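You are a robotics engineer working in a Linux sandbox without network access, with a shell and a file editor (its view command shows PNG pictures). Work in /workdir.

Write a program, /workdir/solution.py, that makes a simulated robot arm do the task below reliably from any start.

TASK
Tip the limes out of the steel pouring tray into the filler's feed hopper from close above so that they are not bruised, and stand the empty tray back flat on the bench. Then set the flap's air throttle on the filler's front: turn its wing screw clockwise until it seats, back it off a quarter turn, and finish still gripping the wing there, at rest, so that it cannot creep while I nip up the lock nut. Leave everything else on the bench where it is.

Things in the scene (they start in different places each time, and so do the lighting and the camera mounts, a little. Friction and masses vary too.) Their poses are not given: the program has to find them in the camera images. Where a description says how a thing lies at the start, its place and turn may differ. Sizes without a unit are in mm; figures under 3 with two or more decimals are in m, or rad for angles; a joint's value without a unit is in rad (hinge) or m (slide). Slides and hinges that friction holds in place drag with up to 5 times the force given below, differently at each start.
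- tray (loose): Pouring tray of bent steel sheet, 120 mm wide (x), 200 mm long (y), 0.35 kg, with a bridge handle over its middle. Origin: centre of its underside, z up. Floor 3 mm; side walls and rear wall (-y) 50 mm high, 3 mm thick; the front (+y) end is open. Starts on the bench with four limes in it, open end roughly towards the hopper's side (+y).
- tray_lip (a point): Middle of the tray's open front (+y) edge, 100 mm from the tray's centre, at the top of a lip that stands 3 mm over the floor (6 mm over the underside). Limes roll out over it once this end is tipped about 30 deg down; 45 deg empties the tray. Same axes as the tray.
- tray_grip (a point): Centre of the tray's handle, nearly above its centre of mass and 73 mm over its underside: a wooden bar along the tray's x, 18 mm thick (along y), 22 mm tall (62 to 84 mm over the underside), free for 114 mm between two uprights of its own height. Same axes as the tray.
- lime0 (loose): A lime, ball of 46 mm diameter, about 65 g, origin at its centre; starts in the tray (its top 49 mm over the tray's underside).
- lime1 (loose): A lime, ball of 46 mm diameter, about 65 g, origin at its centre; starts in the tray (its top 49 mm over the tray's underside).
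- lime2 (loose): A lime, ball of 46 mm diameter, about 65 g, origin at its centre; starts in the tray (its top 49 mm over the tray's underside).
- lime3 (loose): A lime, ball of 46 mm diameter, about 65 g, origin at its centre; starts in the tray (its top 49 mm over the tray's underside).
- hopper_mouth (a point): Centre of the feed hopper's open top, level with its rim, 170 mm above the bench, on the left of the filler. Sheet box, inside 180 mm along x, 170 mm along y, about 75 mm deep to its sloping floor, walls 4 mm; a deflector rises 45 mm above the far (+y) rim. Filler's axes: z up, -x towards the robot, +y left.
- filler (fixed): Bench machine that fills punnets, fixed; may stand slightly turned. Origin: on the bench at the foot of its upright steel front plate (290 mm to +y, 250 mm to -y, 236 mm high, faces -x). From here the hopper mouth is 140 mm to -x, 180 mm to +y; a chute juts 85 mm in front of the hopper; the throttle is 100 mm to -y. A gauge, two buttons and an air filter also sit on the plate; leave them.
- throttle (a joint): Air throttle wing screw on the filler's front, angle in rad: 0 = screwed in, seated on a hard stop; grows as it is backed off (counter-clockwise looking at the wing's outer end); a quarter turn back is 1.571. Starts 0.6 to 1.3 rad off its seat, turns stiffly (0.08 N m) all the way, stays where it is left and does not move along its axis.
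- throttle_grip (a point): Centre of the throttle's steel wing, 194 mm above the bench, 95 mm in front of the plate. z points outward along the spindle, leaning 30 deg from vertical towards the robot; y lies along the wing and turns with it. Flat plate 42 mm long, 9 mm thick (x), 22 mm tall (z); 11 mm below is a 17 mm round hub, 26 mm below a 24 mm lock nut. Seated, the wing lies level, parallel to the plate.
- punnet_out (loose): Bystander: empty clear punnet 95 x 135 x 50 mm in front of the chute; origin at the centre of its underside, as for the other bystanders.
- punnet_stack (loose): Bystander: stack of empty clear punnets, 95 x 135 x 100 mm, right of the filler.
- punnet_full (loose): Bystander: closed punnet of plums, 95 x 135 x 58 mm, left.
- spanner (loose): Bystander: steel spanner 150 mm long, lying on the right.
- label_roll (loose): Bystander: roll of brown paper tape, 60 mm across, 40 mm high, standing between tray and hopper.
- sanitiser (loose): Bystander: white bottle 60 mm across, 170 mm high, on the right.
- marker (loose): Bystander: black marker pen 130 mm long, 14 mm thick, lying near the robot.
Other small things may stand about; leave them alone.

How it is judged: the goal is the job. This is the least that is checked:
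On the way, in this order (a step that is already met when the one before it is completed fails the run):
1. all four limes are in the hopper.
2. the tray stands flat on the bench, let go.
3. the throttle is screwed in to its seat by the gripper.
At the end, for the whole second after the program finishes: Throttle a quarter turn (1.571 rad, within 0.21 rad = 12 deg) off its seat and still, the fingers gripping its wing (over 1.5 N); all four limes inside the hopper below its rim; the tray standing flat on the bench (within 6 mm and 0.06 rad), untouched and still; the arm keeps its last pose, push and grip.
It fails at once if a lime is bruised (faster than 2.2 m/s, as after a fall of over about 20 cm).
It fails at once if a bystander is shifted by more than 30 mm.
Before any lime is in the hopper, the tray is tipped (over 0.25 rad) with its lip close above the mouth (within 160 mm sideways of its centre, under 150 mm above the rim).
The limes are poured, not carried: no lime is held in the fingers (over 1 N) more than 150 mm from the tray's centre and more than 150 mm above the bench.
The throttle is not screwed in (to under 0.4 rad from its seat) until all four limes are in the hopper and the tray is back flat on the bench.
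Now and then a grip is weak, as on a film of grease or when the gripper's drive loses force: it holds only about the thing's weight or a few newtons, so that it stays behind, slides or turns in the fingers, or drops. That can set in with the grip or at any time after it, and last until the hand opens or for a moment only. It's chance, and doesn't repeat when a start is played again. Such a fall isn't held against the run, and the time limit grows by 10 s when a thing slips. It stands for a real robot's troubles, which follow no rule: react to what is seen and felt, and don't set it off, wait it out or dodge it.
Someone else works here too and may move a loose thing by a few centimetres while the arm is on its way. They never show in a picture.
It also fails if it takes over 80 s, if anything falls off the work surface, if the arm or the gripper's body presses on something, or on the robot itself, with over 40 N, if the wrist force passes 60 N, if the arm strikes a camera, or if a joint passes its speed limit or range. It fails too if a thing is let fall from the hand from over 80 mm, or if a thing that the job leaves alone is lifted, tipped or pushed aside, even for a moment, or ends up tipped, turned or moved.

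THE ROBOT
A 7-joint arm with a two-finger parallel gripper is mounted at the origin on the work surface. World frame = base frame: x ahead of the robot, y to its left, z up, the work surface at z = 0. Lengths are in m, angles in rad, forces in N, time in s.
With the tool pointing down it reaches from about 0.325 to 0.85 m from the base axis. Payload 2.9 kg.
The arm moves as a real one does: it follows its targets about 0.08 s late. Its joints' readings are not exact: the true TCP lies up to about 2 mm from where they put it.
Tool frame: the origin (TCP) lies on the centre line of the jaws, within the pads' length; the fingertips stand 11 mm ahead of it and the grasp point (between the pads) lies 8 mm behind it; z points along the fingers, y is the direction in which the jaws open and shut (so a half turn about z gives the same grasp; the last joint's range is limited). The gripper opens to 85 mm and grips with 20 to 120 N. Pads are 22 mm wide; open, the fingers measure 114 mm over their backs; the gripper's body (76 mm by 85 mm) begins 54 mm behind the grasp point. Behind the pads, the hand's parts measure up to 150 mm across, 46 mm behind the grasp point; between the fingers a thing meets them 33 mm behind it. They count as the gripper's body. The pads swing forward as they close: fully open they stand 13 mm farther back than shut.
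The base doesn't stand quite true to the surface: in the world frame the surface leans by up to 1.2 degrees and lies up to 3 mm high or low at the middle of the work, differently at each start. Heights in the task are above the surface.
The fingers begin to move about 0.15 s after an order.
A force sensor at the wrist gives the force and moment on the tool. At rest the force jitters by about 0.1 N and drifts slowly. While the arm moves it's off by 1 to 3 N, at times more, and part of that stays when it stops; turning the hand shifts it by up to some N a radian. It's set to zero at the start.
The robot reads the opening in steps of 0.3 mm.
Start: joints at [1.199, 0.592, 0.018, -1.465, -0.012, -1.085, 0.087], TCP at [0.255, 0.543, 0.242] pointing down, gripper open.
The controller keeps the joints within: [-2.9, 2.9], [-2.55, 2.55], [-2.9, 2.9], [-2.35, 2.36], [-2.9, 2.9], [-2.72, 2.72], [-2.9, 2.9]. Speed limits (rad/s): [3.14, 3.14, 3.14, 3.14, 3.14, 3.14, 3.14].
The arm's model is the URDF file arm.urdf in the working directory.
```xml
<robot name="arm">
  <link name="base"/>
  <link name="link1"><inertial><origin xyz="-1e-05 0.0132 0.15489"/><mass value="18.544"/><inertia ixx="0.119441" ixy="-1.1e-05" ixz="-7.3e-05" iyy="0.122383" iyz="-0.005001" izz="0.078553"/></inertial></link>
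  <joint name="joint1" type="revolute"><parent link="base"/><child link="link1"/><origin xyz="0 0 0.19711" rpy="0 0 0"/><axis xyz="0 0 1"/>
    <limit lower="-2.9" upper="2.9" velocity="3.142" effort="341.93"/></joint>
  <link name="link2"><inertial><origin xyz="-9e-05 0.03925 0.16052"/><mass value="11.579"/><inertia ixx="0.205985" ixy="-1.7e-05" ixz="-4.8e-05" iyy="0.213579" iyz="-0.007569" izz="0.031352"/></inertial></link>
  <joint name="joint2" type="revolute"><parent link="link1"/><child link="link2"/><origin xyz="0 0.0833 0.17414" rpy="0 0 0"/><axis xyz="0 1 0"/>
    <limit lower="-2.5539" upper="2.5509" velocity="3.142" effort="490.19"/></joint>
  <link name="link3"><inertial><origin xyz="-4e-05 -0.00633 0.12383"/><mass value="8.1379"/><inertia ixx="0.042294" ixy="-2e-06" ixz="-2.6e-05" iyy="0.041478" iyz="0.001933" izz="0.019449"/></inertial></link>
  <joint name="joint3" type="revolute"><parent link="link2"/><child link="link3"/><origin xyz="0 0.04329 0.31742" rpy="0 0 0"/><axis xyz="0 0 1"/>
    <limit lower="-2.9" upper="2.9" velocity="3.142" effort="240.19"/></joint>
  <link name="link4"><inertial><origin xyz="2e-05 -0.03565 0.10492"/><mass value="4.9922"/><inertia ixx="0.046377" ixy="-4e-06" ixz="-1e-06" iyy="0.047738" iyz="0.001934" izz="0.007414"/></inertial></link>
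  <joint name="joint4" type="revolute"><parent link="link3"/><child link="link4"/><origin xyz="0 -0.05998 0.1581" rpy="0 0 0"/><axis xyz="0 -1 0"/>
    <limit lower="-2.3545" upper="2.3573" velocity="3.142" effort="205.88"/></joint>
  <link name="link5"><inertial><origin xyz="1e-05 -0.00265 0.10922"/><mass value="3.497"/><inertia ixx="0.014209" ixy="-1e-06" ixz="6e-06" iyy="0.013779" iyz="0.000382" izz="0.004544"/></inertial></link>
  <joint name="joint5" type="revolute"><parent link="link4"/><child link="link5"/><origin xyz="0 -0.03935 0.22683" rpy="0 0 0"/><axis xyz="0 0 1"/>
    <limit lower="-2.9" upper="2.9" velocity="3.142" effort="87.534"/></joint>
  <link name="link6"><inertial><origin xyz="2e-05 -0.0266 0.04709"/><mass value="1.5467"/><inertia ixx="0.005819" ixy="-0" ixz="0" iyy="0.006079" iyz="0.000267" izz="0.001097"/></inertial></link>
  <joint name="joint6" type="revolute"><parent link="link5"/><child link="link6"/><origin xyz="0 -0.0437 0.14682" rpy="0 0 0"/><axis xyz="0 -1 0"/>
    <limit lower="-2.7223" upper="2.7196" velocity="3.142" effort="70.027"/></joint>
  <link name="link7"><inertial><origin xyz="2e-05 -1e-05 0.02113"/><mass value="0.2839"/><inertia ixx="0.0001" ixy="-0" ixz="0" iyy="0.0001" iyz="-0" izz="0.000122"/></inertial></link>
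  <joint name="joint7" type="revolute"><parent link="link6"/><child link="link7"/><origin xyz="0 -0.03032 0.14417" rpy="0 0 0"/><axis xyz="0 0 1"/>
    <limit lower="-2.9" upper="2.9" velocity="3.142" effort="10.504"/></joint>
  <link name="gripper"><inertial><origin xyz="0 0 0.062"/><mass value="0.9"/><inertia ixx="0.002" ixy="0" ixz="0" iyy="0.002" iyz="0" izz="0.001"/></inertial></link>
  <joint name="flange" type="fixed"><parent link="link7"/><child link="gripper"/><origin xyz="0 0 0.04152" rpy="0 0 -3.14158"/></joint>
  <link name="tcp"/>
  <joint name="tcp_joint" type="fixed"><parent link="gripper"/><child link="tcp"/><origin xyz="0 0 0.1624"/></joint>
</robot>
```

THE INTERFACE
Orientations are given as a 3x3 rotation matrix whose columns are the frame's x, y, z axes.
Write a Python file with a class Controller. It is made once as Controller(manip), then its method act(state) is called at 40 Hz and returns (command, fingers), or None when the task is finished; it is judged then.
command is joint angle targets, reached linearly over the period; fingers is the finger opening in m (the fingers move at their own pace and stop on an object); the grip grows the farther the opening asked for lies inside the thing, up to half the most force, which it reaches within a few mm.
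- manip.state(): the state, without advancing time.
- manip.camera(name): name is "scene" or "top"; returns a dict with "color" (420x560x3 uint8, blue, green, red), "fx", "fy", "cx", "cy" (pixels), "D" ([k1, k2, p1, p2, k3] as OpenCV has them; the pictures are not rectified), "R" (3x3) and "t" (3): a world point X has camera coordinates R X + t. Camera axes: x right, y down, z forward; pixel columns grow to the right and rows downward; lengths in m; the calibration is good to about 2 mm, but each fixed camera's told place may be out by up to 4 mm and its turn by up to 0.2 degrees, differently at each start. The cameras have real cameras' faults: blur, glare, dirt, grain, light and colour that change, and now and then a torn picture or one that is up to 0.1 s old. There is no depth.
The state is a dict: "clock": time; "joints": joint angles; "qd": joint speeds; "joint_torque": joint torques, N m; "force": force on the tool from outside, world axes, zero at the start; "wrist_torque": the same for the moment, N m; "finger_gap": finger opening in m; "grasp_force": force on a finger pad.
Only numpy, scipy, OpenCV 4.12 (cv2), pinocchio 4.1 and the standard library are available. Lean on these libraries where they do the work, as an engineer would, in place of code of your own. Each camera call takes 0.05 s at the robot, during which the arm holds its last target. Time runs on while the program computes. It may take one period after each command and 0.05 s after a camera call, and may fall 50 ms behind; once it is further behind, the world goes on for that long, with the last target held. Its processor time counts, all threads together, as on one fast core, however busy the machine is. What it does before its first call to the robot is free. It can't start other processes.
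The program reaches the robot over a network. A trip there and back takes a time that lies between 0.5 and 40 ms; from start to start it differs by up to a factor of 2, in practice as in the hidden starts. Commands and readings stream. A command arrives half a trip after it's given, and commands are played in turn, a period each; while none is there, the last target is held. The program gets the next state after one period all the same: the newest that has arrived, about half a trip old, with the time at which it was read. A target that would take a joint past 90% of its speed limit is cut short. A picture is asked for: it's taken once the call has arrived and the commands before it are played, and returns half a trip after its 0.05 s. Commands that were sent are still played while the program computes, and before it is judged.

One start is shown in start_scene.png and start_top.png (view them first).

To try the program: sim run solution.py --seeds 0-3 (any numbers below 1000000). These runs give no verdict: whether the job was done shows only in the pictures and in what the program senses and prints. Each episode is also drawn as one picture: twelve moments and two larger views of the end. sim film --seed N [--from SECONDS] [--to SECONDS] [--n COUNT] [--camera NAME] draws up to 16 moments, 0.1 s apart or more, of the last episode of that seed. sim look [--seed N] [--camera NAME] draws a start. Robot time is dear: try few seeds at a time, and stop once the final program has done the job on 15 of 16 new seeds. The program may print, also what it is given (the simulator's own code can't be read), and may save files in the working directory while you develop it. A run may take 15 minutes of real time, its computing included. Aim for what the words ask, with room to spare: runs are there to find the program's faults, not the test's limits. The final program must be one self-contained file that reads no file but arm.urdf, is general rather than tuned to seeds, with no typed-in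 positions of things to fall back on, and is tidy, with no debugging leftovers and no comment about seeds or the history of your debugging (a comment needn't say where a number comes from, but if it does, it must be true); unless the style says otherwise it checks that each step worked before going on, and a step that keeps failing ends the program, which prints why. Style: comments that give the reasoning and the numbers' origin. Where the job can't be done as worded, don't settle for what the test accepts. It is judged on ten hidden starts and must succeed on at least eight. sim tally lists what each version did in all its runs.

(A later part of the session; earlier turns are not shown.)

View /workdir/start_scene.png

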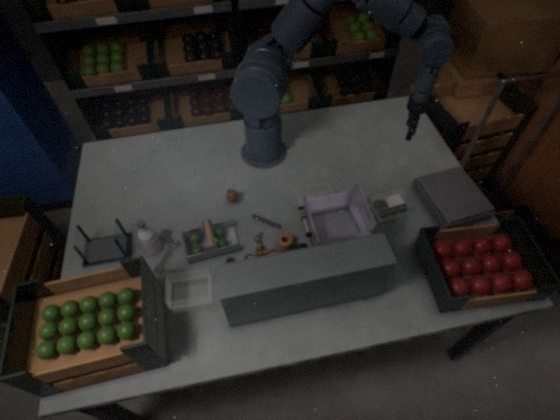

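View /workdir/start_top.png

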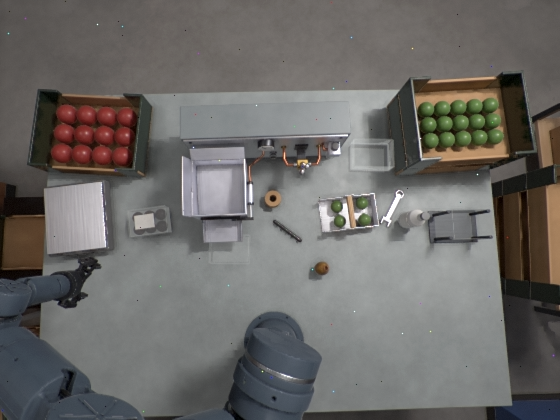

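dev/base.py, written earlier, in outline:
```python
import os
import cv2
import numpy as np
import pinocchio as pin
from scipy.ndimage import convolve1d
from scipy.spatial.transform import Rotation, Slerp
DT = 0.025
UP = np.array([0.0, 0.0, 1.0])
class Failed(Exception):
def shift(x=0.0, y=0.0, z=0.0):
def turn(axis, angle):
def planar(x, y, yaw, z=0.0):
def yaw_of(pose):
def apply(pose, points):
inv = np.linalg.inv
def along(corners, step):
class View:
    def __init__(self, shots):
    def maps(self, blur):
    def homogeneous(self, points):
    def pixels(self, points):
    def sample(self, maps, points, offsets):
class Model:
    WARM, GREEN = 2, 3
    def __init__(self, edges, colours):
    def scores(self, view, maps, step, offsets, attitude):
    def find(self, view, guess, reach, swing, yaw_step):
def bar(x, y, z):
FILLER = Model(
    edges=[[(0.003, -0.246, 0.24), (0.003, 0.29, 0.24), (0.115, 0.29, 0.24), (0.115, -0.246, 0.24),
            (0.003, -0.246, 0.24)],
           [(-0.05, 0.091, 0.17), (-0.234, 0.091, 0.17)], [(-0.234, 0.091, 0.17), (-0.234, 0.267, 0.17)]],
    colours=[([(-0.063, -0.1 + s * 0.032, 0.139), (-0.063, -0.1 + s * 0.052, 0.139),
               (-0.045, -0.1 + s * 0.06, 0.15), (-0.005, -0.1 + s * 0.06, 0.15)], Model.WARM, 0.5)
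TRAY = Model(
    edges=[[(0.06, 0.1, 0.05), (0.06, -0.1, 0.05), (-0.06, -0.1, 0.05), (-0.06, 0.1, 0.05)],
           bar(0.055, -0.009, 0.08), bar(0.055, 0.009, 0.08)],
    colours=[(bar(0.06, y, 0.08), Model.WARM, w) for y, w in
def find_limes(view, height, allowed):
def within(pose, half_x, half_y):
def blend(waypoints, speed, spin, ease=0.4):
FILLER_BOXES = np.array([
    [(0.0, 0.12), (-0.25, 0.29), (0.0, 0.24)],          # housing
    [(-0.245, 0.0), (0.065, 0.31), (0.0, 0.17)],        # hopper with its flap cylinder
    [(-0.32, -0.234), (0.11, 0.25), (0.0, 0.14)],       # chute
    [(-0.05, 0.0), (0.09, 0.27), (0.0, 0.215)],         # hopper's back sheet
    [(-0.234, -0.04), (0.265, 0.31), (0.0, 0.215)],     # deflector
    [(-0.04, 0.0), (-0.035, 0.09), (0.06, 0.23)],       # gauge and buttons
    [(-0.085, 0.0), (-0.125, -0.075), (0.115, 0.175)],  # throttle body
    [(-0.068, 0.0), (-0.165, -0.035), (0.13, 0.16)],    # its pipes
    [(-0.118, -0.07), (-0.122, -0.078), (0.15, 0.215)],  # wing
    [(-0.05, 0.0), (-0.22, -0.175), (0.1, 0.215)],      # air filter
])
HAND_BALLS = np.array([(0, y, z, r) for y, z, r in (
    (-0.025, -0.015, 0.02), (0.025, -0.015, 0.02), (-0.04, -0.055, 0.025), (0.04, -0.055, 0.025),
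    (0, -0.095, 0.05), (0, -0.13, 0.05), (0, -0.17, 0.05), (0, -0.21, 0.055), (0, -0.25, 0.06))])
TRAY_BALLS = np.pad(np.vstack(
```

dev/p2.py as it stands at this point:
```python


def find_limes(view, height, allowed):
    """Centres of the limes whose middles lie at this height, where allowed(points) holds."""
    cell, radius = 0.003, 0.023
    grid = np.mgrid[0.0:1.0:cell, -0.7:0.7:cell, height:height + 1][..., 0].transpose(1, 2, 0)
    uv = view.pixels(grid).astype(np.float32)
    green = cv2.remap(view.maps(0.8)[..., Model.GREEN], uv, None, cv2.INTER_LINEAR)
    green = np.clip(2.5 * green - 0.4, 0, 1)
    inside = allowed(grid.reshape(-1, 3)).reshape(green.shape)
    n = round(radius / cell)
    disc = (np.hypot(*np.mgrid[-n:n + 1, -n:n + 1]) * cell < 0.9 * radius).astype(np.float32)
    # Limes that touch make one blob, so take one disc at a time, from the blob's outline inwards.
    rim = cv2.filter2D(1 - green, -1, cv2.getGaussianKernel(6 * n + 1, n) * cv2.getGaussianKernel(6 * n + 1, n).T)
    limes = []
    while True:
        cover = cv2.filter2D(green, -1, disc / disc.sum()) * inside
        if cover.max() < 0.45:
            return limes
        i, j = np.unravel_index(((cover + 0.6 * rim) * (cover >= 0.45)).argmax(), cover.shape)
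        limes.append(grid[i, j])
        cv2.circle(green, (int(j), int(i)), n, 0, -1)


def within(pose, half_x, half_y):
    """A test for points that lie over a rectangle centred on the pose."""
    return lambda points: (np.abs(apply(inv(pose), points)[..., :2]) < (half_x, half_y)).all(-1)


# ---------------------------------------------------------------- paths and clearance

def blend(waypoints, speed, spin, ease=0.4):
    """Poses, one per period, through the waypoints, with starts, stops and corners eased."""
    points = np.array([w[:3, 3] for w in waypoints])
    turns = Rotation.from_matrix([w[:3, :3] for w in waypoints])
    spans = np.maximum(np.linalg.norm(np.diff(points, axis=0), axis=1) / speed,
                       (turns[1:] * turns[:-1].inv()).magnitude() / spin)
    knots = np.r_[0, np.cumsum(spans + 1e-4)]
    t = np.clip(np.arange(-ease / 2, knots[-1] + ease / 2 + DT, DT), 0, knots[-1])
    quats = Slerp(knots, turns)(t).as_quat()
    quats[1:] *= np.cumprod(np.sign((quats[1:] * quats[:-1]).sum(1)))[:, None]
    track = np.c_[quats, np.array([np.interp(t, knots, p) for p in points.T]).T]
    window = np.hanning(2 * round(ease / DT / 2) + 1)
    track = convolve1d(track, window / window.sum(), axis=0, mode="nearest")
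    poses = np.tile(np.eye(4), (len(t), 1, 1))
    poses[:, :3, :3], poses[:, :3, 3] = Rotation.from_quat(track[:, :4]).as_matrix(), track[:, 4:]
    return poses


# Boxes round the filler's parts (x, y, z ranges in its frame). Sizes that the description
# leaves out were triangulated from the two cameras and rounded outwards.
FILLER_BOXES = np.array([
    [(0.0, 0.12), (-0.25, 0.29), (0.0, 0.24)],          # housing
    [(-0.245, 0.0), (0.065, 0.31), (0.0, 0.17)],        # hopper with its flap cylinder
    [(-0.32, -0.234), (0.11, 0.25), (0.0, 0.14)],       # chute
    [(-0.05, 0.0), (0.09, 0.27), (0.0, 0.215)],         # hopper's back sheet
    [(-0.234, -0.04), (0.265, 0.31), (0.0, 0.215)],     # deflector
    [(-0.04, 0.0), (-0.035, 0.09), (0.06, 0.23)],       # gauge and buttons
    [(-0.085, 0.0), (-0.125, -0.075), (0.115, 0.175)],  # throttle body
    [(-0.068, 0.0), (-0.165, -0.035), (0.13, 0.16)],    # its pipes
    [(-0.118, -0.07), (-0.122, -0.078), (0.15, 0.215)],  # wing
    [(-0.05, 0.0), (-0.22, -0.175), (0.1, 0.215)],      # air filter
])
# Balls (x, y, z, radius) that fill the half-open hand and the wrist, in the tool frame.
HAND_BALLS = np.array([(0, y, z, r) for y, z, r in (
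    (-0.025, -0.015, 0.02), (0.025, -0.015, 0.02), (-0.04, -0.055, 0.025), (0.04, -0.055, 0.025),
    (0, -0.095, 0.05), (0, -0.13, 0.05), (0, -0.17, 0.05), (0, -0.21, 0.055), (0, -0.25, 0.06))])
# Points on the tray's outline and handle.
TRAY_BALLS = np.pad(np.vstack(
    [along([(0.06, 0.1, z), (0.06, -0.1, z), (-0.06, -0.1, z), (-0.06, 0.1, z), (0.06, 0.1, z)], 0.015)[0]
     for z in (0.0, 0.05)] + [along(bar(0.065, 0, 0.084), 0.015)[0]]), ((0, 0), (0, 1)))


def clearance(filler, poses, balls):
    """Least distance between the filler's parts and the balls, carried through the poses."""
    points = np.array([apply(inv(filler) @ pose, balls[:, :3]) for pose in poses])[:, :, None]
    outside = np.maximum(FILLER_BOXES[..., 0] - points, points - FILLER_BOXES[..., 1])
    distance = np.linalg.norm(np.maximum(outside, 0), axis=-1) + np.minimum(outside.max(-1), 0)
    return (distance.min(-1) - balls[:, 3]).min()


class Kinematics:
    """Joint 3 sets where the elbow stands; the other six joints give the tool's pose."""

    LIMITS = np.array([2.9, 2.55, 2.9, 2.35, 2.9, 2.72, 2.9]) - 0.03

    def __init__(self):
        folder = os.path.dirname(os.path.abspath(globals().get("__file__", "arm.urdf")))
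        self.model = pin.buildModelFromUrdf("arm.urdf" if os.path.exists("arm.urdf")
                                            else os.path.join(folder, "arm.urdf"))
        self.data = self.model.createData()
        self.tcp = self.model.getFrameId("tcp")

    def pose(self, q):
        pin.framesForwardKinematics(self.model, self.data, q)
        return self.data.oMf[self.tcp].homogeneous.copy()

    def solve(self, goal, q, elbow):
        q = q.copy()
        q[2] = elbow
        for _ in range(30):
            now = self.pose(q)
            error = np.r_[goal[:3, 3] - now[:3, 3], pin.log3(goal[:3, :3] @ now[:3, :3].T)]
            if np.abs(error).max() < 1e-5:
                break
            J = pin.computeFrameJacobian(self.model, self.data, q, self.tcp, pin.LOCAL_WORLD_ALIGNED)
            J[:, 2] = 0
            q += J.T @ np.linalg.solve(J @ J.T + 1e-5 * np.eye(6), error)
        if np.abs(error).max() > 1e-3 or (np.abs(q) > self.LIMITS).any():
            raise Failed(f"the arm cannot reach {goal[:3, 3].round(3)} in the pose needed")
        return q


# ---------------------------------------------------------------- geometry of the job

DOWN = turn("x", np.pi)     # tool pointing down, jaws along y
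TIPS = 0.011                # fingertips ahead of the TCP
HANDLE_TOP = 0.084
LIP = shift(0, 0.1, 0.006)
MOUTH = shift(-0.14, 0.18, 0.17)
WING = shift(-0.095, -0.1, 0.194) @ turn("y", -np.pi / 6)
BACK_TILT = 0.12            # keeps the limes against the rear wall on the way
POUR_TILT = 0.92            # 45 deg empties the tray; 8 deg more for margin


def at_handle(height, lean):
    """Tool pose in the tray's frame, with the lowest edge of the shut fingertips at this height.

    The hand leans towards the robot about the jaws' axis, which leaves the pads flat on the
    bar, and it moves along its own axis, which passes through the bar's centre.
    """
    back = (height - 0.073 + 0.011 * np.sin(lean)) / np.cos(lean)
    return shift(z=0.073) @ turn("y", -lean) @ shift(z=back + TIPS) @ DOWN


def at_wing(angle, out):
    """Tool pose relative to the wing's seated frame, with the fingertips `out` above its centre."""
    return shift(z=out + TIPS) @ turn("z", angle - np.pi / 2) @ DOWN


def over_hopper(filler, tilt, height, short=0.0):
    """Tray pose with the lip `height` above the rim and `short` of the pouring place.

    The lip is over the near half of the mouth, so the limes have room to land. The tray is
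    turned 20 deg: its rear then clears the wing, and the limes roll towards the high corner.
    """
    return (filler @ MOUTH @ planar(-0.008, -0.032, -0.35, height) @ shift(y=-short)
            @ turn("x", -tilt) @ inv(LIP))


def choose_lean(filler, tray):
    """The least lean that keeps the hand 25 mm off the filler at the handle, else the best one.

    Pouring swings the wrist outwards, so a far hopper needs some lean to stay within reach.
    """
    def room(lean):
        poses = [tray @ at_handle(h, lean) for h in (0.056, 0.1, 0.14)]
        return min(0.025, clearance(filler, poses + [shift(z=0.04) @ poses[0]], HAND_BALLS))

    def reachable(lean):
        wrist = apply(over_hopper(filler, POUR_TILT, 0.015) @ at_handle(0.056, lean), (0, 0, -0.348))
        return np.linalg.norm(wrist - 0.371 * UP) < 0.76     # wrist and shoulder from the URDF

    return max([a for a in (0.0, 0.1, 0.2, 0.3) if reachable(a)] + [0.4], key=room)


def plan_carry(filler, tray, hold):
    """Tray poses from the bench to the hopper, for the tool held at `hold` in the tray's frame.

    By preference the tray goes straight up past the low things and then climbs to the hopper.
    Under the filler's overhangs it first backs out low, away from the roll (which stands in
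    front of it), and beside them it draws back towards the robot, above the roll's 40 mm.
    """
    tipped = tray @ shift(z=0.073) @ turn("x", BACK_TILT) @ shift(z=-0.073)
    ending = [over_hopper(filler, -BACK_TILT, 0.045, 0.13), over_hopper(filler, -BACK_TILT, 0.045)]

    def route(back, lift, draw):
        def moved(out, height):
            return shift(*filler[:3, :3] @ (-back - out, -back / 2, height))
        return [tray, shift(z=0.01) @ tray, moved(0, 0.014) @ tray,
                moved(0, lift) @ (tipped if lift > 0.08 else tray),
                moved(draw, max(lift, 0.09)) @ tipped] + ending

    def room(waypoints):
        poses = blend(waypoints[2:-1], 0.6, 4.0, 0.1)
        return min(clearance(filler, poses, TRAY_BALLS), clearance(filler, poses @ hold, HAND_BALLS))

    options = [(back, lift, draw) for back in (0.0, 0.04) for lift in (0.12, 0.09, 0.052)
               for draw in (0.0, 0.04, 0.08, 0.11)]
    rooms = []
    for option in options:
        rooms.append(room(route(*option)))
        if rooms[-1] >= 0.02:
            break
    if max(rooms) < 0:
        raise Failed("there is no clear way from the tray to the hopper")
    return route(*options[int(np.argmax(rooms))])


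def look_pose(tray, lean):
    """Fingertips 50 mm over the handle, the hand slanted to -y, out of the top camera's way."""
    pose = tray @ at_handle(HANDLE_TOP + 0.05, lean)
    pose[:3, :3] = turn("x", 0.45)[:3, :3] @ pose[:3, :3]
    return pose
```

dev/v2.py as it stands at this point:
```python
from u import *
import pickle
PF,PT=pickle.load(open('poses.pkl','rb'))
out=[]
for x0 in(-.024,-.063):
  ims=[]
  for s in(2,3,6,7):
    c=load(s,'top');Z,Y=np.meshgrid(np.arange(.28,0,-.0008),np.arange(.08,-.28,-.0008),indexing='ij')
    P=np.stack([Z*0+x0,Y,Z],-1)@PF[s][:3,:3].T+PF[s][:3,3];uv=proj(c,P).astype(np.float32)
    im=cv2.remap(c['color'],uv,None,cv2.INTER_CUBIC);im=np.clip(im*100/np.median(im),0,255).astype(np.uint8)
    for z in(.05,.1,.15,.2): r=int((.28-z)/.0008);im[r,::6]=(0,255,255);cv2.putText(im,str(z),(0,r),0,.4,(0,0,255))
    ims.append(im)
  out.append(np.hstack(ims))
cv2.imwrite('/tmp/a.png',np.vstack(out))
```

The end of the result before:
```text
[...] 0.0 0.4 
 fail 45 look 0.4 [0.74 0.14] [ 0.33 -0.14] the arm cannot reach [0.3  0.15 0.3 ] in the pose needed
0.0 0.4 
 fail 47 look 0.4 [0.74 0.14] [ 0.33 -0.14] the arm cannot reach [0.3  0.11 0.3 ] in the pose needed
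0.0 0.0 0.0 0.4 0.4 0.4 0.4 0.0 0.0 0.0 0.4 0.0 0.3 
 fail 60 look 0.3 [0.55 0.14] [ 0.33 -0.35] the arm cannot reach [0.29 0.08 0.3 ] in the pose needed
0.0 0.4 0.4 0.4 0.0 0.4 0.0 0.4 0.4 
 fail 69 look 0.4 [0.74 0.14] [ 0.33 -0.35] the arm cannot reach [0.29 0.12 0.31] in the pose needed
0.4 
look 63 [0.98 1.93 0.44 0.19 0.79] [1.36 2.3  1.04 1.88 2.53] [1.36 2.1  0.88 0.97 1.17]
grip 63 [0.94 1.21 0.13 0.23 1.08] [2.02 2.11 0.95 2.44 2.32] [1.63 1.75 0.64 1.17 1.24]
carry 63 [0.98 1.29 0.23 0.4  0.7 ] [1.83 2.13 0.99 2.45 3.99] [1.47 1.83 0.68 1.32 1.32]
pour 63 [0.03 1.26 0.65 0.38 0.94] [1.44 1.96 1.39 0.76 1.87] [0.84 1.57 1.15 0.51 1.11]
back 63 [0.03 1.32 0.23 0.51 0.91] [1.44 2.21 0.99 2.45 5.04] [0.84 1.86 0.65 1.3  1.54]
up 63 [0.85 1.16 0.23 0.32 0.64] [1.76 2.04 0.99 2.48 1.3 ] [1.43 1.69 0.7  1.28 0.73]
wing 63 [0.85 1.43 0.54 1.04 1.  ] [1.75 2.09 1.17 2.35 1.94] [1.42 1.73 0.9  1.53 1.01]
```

```bash
cd /workdir/dev; cat > t4.py <<'E'
from base import *
os.chdir('..');K=Kinematics();os.chdir('dev')
np.set_printoptions(precision=2,suppress=True,linewidth=170)
q0=np.array([1.199, 0.592, 0.018, -1.465, -0.012, -1.085, 0.087])
def run(q,ws,e,sp=.6):
    P=blend([K.pose(q)]+ws,sp,2.);E=np.linspace(q[2],e,len(P));Q=[]
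    for p,a in zip(P,E): q=K.solve(p,q,a);Q.append(q)
    return np.array(Q)
for f in(planar(.735,.14,-.13),planar(.735,.14,.13),planar(.56,-.03,.13)):
 for yaw in(-.35,-.15,0):
  for lean in(0,.15,.3):
    o=[]
    for e in(-1.2,-.8,-.4,0,.4):
        oh=lambda a,h:f@MOUTH@planar(-.008,-.032,yaw,h)@turn('x',-a)@inv(LIP)@at_handle(.056,lean)
        try: q=run(q0,[oh(0,.045)],e)[-1];Q=run(q,[oh(.9,.015)],e);o.append('%.2f/%.2f/%.2f'%(abs(Q[:,3]).min(),abs(Q[:,3]).max(),abs(Q[:,5]).min()))
        except Failed: o.append('-'*14)
    print(f[0,3],round(yaw_of(f),2),yaw,lean,*o)
E
OMP_NUM_THREADS=1 python3 t4.py
```

```text
0.735 -0.13 -0.35 0 -------------- -------------- -------------- -------------- --------------
0.735 -0.13 -0.35 0.15 -------------- -------------- -------------- -------------- --------------
0.735 -0.13 -0.35 0.3 0.01/1.29/1.11 -------------- -------------- -------------- --------------
0.735 -0.13 -0.15 0 -------------- -------------- -------------- -------------- --------------
0.735 -0.13 -0.15 0.15 0.04/1.16/1.30 0.00/1.24/1.13 -------------- -------------- --------------
0.735 -0.13 -0.15 0.3 0.37/1.29/1.09 0.41/1.39/0.90 0.50/1.53/0.82 0.64/1.69/0.81 0.81/1.84/0.83
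0.735 -0.13 0 0 0.01/0.98/1.52 -------------- -------------- -------------- --------------
0.735 -0.13 0 0.15 0.32/1.13/1.31 0.36/1.21/1.14 0.44/1.34/1.03 0.58/1.49/0.99 0.76/1.64/0.99
0.735 -0.13 0 0.3 0.58/1.28/1.10 0.64/1.37/0.90 0.75/1.51/0.80 0.89/1.67/0.78 1.05/1.83/0.79
0.735 0.13 -0.35 0 0.34/1.16/1.45 0.38/1.24/1.28 0.46/1.36/1.17 0.60/1.50/1.12 0.78/1.65/1.11
0.735 0.13 -0.35 0.15 0.56/1.30/1.25 0.62/1.38/1.05 0.72/1.52/0.96 0.86/1.66/0.93 1.02/1.81/0.93
0.735 0.13 -0.35 0.3 0.75/1.43/1.04 0.82/1.53/0.82 0.94/1.68/0.74 1.08/1.83/0.73 1.23/1.98/0.75
0.735 0.13 -0.15 0 0.57/1.10/1.47 0.63/1.18/1.30 0.73/1.30/1.20 0.87/1.44/1.15 1.03/1.59/1.13
0.735 0.13 -0.15 0.15 0.77/1.26/1.26 0.84/1.34/1.08 0.96/1.47/0.97 1.10/1.62/0.93 1.25/1.77/0.92
0.735 0.13 -0.15 0.3 0.95/1.40/1.05 1.04/1.49/0.84 1.17/1.64/0.73 1.30/1.80/0.70 1.45/1.94/0.71
0.735 0.13 0 0 0.73/1.06/1.45 0.80/1.13/1.31 0.91/1.25/1.22 1.05/1.39/1.17 1.20/1.55/1.16
0.735 0.13 0 0.15 0.92/1.21/1.23 1.00/1.29/1.08 1.13/1.42/0.99 1.27/1.57/0.94 1.41/1.72/0.93
0.735 0.13 0 0.3 1.10/1.37/1.02 1.20/1.45/0.85 1.33/1.59/0.75 1.47/1.75/0.70 1.60/1.90/0.70
0.56 0.13 -0.35 0 1.39/1.72/1.17 1.48/1.82/1.01 1.60/1.93/0.96 1.72/2.06/0.95 1.85/2.17/0.94
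0.56 0.13 -0.35 0.15 1.50/1.84/0.96 1.60/1.96/0.79 1.72/2.08/0.77 1.84/2.19/0.77 1.97/2.30/0.77
0.56 0.13 -0.35 0.3 1.62/1.97/0.73 1.73/2.12/0.57 1.84/2.24/0.58 -------------- --------------
0.56 0.13 -0.15 0 1.51/1.68/1.12 1.61/1.78/1.00 1.72/1.90/0.96 1.85/2.03/0.96 1.97/2.15/0.95
0.56 0.13 -0.15 0.15 1.63/1.80/0.92 1.74/1.92/0.79 1.86/2.05/0.78 1.98/2.17/0.77 2.10/2.28/0.77
0.56 0.13 -0.15 0.3 1.75/1.93/0.71 1.88/2.09/0.57 1.99/2.22/0.57 -------------- --------------
0.56 0.13 0 0 1.60/1.68/1.06 1.71/1.79/0.96 1.83/1.92/0.95 1.95/2.04/0.95 2.07/2.16/0.95
0.56 0.13 0 0.15 1.72/1.80/0.86 1.85/1.94/0.76 1.97/2.07/0.77 2.09/2.19/0.77 2.20/2.30/0.76
0.56 0.13 0 0.3 1.85/1.94/0.65 1.98/2.12/0.55 2.11/2.24/0.56 -------------- --------------
```

```bash
cd /workdir/dev; python3 - <<'E'
s=open('p2.py').read()
a=s.index('def over_hopper');b=s.index('def plan_carry')
s=s[:a]+'''def over_hopper(filler, tilt, height, x=-0.005, y=-0.03):
    """Tray pose with the lip `height` above the rim, at x, y from the mouth's centre.

    By default the lip is over the near half of the mouth, so the limes have room to land.
    """
    return filler @ MOUTH @ shift(x, y, height) @ turn("x", -tilt) @ inv(LIP)


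def pour_path(filler):
    """The tray tips about its lip, which sinks towards the rim as the underside swings clear."""
    return [over_hopper(filler, tilt, height) for tilt, height in
            zip(np.linspace(-BACK_TILT, POUR_TILT, 9), np.interp(range(9), (0, 1, 4), (0.045, 0.036, 0.018)))]


def choose_lean(filler, tray):
    """The least lean that keeps the hand 25 mm off the filler at the handle, else the best one.

    Pouring swings the wrist outwards, so some lean is always kept, for reach.
    """
    def room(lean):
        poses = [tray @ at_handle(h, lean) for h in (GRIP_HEIGHT, 0.1, 0.14)]
        return min(0.025, clearance(filler, poses + [shift(z=0.04) @ poses[0]], HAND_BALLS))
    return max((0.15, 0.25, 0.33, 0.4), key=room)


'''+s[b:]
s=s.replace('''    ending = [over_hopper(filler, -BACK_TILT, 0.045, 0.13), over_hopper(filler, -BACK_TILT, 0.045)]
''','''    # It passes the wing on the robot's side and only then moves in line with the mouth.
    ending = [over_hopper(filler, -BACK_TILT, 0.045, -0.068, y) for y in (-0.16, -0.055)] + pour_path(filler)[:1]
''').replace("waypoints[2:-1]","waypoints[2:-2]")
s=s.replace("POUR_TILT = 0.92            # 45 deg empties the tray; 8 deg more for margin","POUR_TILT = 0.9             # 45 deg empties the tray; 6 deg more for margin")
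s=s.replace("HANDLE_TOP = 0.084\n","HANDLE_TOP = 0.084\nGRIP_HEIGHT = 0.055         # of the fingertips: 7 mm past the bar, 6 mm above the limes\n")
s=s.replace('''        return q


# ---------------------------------------------------------------- geometry''','''        return q

    def follow(self, q, poses, elbow):
        """Joint angles along the poses, while the elbow swings smoothly to its new place."""
        share = (1 - np.cos(np.linspace(0, np.pi, len(poses)))) / 2
        path = [q]
        for pose, angle in zip(poses, q[2] + share * (elbow - q[2])):
            path.append(self.solve(pose, path[-1], angle))
        return np.array(path[1:])

    def comfort(self, q, poses, elbow):
        """How far the path stays from a stretched or folded elbow and from a straight wrist."""
        try:
            path = np.abs(self.follow(self.follow(q, blend([self.pose(q), poses[0]], 1, 3), elbow)[-1], poses, elbow))
        except Failed:
            return -np.inf
        return min(path[:, 3].min() - 0.3, 2.35 - path[:, 3].max(), path[:, 5].min() - 0.15)


# ---------------------------------------------------------------- geometry''')
s=s.replace('''        folder = os.path.dirname(os.path.abspath(globals().get("__file__", "arm.urdf")))
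        self.model = pin.buildModelFromUrdf("arm.urdf" if os.path.exists("arm.urdf")
                                            else os.path.join(folder, "arm.urdf"))
''','''        self.model = pin.buildModelFromUrdf("arm.urdf")
''')
open('p2.py','w').write(s)
E
sed -i '/^import os$/,+1d' p1.py
cat > p3.py <<'E'


# ---------------------------------------------------------------- the job

class Controller:
    """Every step is a generator that yields once per control period."""

    def __init__(self, manip):
        cv2.setNumThreads(1)
        self.kin = Kinematics()
        self.manip = manip
        self.state = self.q = None
        self.fingers = 0.085
        self.job = self.run()

    def act(self, state):
        self.state = state
        if self.q is None:
            self.q = np.array(state["joints"], float)
        try:
            next(self.job)
        except StopIteration:
            return None
        except Failed as why:
            self.say(f"stopped: {why}")
            return None
        return self.q.copy(), self.fingers

    def say(self, text):
        print(f"{self.state['clock']:5.1f} s  {text}")

    @property
    def target(self):
        return self.kin.pose(self.q)

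    @property
    def actual(self):
        return self.kin.pose(np.array(self.state["joints"]))

    def wait(self, seconds):
        for _ in range(round(seconds / DT)):
            yield

    def step_to(self, pose):
        self.q = self.kin.solve(pose, self.q, self.q[2])

    def wrench(self, seconds=0.1):
        readings = []
        for _ in self.wait(seconds):
            yield
            readings.append(np.r_[self.state["force"], self.state["wrist_torque"]])
        return np.mean(readings, axis=0)

    def move(self, waypoints, speed=0.3, spin=1.0, elbows=(), until=lambda: False, ease=0.4):
        poses = blend([self.target, *waypoints], speed, spin, ease)
        choices = [*elbows, self.q[2]]
        for elbow in choices:
            try:
                path = self.kin.follow(self.q, poses, elbow)
                break
            except Failed:
                if elbow is choices[-1]:
                    raise
        slow = max(1, np.abs(np.diff(path, axis=0)).max() / DT / 2.0)
        times = np.linspace(0, len(path) - 1, round(len(path) * slow))
        for q in np.array([np.interp(times, range(len(path)), joint) for joint in path.T]).T:
            if until():
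                return False
            self.q = q
            yield
        return True

    def touch(self, direction, distance, speed=0.01, force=3.0):
        yield from self.wait(0.2)
        zero = (yield from self.wrench())[:3]
        start = self.target
        for travel in np.arange(0, distance, speed * DT):
            self.step_to(shift(*direction * travel) @ start)
            yield
            if (zero - self.state["force"]) @ direction > force:
                met = self.actual
                self.step_to(met)
                return met
        return None

    def look(self, shots=3):
        yield from self.wait(0.15)
        return View([self.manip.camera("top") for _ in range(shots)])

    def travel(self, goal, elbows, height=0.3):
        here = self.target
        above = [shift(z=max(0, height - p[2, 3])) @ p for p in (here, goal)]
        middle = blend(above, 1, 3, 0.1)
        middle = middle[len(middle) // 2]
        middle[:2, 3] *= max(1, 0.48 / np.linalg.norm(middle[:2, 3]))
        yield from self.move([above[0], middle, above[1], goal], 0.45, 1.2, elbows, ease=0.5)

    def run(self):
        self.fingers = 0.0
        view = yield from self.look(5)
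        filler, sf = FILLER.find(view, shift(0.65, 0), (0.25, 0.35), 0.25, 0.025)
        tray, st = TRAY.find(view, shift(0.5, -0.15), (0.25, 0.35), 0.9, 0.1)
        self.say(f"filler {filler[:2,3].round(4)} {yaw_of(filler):.3f} {sf:.2f} tray {tray[:2,3].round(4)} {yaw_of(tray):.3f} {st:.2f}")
        lean = choose_lean(filler, tray)
        yield from self.travel(look_pose(tray, lean), (0.3, 0.0, -0.4))
        view = yield from self.look()
        tray, st = TRAY.find(view, tray, (0.07, 0.07), 0.4, 0.1)
        self.say(f"tray {tray[:2,3].round(4)} {yaw_of(tray):.3f} {st:.2f}")
        lean = choose_lean(filler, tray)
        hold = at_handle(GRIP_HEIGHT, lean)
        coarse = blend(plan_carry(filler, tray, hold) + pour_path(filler), 1, 3, 0.1) @ hold
        elbow = max((0.0, -0.4, -0.8, -1.2), key=lambda e: min(0.2, self.kin.comfort(self.q, coarse, e)))
        yield from self.move([tray @ at_handle(HANDLE_TOP + 0.014, lean)], 0.15, 1.0, (elbow,))
        met = yield from self.touch(self.target[:3, 2], 0.03)
        rise = (met[:3, 3] - (tray @ at_handle(HANDLE_TOP, lean))[:3, 3])[2]
        self.say(f"lean {lean} elbow {elbow} rise {rise:.4f}")
        ray = view.eye - tray[:3, 3]
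        tray = shift(*ray * rise / ray[2]) @ tray
        yield from self.move([tray @ at_handle(HANDLE_TOP + 0.005, lean)], 0.1, ease=0.15)
        self.fingers = 0.05
        yield from self.wait(0.7)
        yield from self.move([tray @ hold], 0.08)
        self.fingers = 0.0
        yield from self.wait(0.9)
        self.say("lift")
        route = plan_carry(filler, tray, hold)
        yield from self.move([p @ hold for p in route], 0.22, 0.8)
        self.say("pour")
        yield from self.move([p @ hold for p in pour_path(filler)], 0.3, 0.7)
        yield from self.wait(0.6)
        self.say("back")
        yield from self.move([p @ hold for p in pour_path(filler)[::-1] + route[:1:-1] + [shift(z=0.012) @ tray]], 0.25, 1.2)
        met = yield from self.touch(-UP, 0.03, force=4)
        self.say(f"down {(met[:3,3]-(tray@hold)[:3,3]).round(4)}")
        self.fingers = 0.05
        yield from self.wait(0.7)
        yield from self.move([tray @ at_handle(0.13, lean), look_pose(tray, lean)], 0.15, elbows=(0.3, 0.0))
        self.fingers = 0.0
        view = yield from self.look()
        self.say(f"limes {len(find_limes(view, 0.12, within(filler @ MOUTH, 0.09, 0.085)))}")
        wing = filler @ WING
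        yield from self.travel(wing @ at_wing(0.95, 0.06), (-1.2,))
        yield from self.move([wing @ at_wing(0.95, 0.024)], 0.1)
        met = yield from self.touch(-wing[:3, 2], 0.03)
        out = (inv(wing) @ met)[2, 3] - TIPS - 0.011
        self.say(f"wing out {out:.4f}")
        ray = view.eye - wing[:3, 3]
        wing = shift(*ray * out / (ray @ wing[:3, 2])) @ wing
        yield from self.move([wing @ at_wing(0.95, 0.016)], 0.1, ease=0.15)
        self.fingers = 0.04
        yield from self.wait(0.6)
        yield from self.move([wing @ at_wing(0.95, -0.006)], 0.06)
        yield from self.wait(0.2)
        zero = yield from self.wrench()
        wing0 = wing
        angle = 0.95

        def comply():
            nonlocal wing
            f = (self.state["force"] - zero[:3]) @ wing[:3, :3]
            wing = wing @ shift(*np.clip(f / 5000, -0.01, 0.01) * DT)
            self.step_to(wing @ at_wing(angle, -0.006))
            return (self.state["wrist_torque"] - zero[3:]) @ wing[:3, 2]
        self.say("close")
        for self.fingers in np.arange(0.03, 0, -0.01 * DT):
            comply()
            yield
        for _ in self.wait(0.5):
            comply()
            yield
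        self.say(f"turn {(inv(wing0) @ wing)[:3,3].round(4)} gap {self.state['finger_gap']}")
        while angle > -0.25:
            angle -= (0.4 if angle > 0.15 else 0.15) * DT
            if comply() > 0.75:
                break
            yield
        self.say(f"seat {angle:.3f} {(inv(wing0) @ wing)[:3,3].round(4)}")
        while angle < np.pi / 2:
            angle += 0.45 * DT
            comply()
            yield
        for _ in self.wait(1):
            comply()
            yield
        self.say(f"end {(inv(wing0) @ wing)[:3,3].round(4)} gap {self.state['finger_gap']}")
E
cat > log.py <<'E'


import pickle as _p, os as _o, time as _t
_C = Controller
class _M:
    def __init__(s, m, L): s.m, s.L = m, L
    def state(s): return s.m.state()
    def camera(s, n):
        c = s.m.camera(n); s.L['pics'].append((s.m.state()['clock'], n, c)); return c
class Controller(_C):
    def __init__(s, m):
        s.L = {'pics': [], 'rows': [], 'say': []}; s.name = 'logs/%d_%d.pkl' % (_t.time() % 1e6, _o.getpid()); print(s.name)
        super().__init__(_M(m, s.L))
    def say(s, t): s.L['say'].append((s.state['clock'], t)); super().say(t)
    def act(s, st):
        r = None
        try: r = super().act(st)
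        finally:
            s.L['rows'].append((dict(st), s.q.copy(), s.fingers))
            if r is None: _p.dump(s.L, open(s.name, 'wb'))
        return r
E
cat > mk.sh <<'E'
cd /workdir/dev; cat p1.py p2.py > base.py; cat p1.py p2.py p3.py > ../solution.py; cat ../solution.py log.py > ../trial.py
E
sh mk.sh; cd ..; mkdir -p logs; time sim run trial.py --seeds 5,6
```

```text
seed 5: ran (43.55 s, 0.88 s of it while the program computed)
  peaks (forces smoothed over 0.04 s; joint_speed as a share of its limit): {'wrist_N': 24.0, 'joint_speed': 0.63}
  printed:
    logs/226168_8674.pkl
      0.1 s  filler [0.6181 0.0368] -0.002 1.34 tray [ 0.4099 -0.2896] -0.400 1.12
      4.1 s  tray [ 0.4335 -0.2966] -0.456 0.72
      7.7 s  lean 0.15 elbow -0.4 rise -0.0056
     10.4 s  lift
     13.8 s  pour
     16.2 s  back
     21.6 s  down [0.0002 0.0016 0.0003]
     23.9 s  limes 4
     29.1 s  wing out -0.0043
     31.1 s  close
     34.6 s  turn [ 0.0014  0.0052 -0.0013] gap 0.00783
     37.7 s  seat -0.023 [ 0.0038  0.0084 -0.0031]
     42.2 s  end [-0.0061  0.0019 -0.0036] gap 0.007569
seed 6: ran (41.39 s, 0.81 s of it while the program computed)
  peaks (forces smoothed over 0.04 s; joint_speed as a share of its limit): {'wrist_N': 28.53, 'joint_speed': 0.63}
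  printed:
    logs/226168_8676.pkl
      0.1 s  filler [0.7016 0.1098] -0.022 1.44 tray [ 0.4519 -0.1902] 0.125 1.23
      3.9 s  tray [ 0.4519 -0.1898] 0.106 1.09
      6.6 s  lean 0.15 elbow -0.4 rise 0.0024
      9.3 s  lift
     12.1 s  pour
     14.6 s  back
     19.7 s  down [-0.0006  0.0006 -0.0009]
     21.9 s  limes 4
     26.8 s  wing out -0.0024
     28.7 s  close
     32.2 s  turn [0.0032 0.0076 0.003 ] gap 0.007569
     35.5 s  seat -0.041 [0.008  0.0109 0.001 ]
     40.1 s  end [-0.0007  0.0035 -0.0006] gap 0.007569
seed 5 drawn, picture: /workdir/pics/film_10_5.png
seed 6 drawn, picture: /workdir/pics/film_10_6.png
2 run

real	1m41.645s
user	0m0.037s
sys	0m0.019s
```

View /workdir/pics/film_10_5.png

```bash
cd /workdir; cat > dev/plot.py <<'E'
import sys,pickle;sys.path.insert(0,'dev')
from base import *
K=Kinematics()
def load(n):
    L=pickle.load(open(n,'rb'));R=L['rows'];g=lambda k:np.array([r[0][k] for r in R])
    D={k:g(k) for k in R[0][0]};D['qc']=np.array([r[1] for r in R]);D['fc']=np.array([r[2] for r in R])
    D['A']=np.array([K.pose(q) for q in D['joints']]);D['C']=np.array([K.pose(q) for q in D['qc']]);return L,D
def plot(n,t0=0,t1=99,out='/tmp/a.png'):
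    L,D=load(n);t=D['clock'];m=(t>=t0)&(t<=t1);t=t[m];R=D['A'][:,:3,:3]
    tool=lambda v:np.einsum('nij,ni->nj',R,v)
    P=[('F world',D['force']),('F tool',tool(D['force'])),('M tool',tool(D['wrist_torque'])),('gap mm',np.minimum(D['finger_gap'][:,None]*1e3,30)),('grip',D['grasp_force'][:,None]),('act-cmd mm',np.clip((D['A']-D['C'])[:,:3,3]*1e3,-5,5)),('pos',D['A'][:,:3,3])]
    W,H=1700,200;ims=[]
    for nm,v in P:
        v=v[m];im=np.full((H,W,3),255,np.uint8);lo,hi=v.min(),v.max()+1e-6
        X=lambda a:60+(a-t[0])/(t[-1]-t[0])*(W-70);Y=lambda a:H-8-(a-lo)/(hi-lo)*(H-16)
        for a in np.linspace(lo,hi,5): cv2.line(im,(60,int(Y(a))),(W,int(Y(a))),(220,)*3);cv2.putText(im,'%.2f'%a,(0,int(Y(a))+4),0,.4,(0,0,0))
        for a in np.arange(np.ceil(t[0]),t[-1]): cv2.line(im,(int(X(a)),0),(int(X(a)),H),(220,)*3);cv2.putText(im,'%d'%a,(int(X(a)),H-2),0,.4,(0,0,0))
        for c,col in zip(v.T,((0,0,255),(0,160,0),(255,0,0))): cv2.polylines(im,[np.c_[X(t),Y(c)].astype(np.int32)],False,col,1,cv2.LINE_AA)
        cv2.putText(im,nm,(70,14),0,.5,(0,0,0));im[-1]=0;ims.append(im)
    cv2.imwrite(out,np.vstack(ims))
def pics(n,out='/tmp/b.png'):
    L=pickle.load(open(n,'rb'));ims=[];last=(-9,'')
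    for t,c,p in L['pics']:
        if t-last[0]>.5 or c!=last[1]: im=cv2.resize(p['color'][70:350,110:470],None,fx=1.8,fy=1.8,interpolation=cv2.INTER_CUBIC);cv2.putText(im,'%.1f'%t,(5,20),0,.7,(0,255,255),2);ims.append(im)
        last=(t,c)
    while len(ims)%3: ims.append(ims[0]*0)
    cv2.imwrite(out,np.vstack([np.hstack(ims[i:i+3]) for i in range(0,len(ims),3)]))
if __name__=='__main__': plot(sys.argv[1],*map(float,sys.argv[2:4]));pics(sys.argv[1])
E
python3 dev/plot.py logs/226168_8674.pkl
```

View /tmp/a.png

View /tmp/b.png

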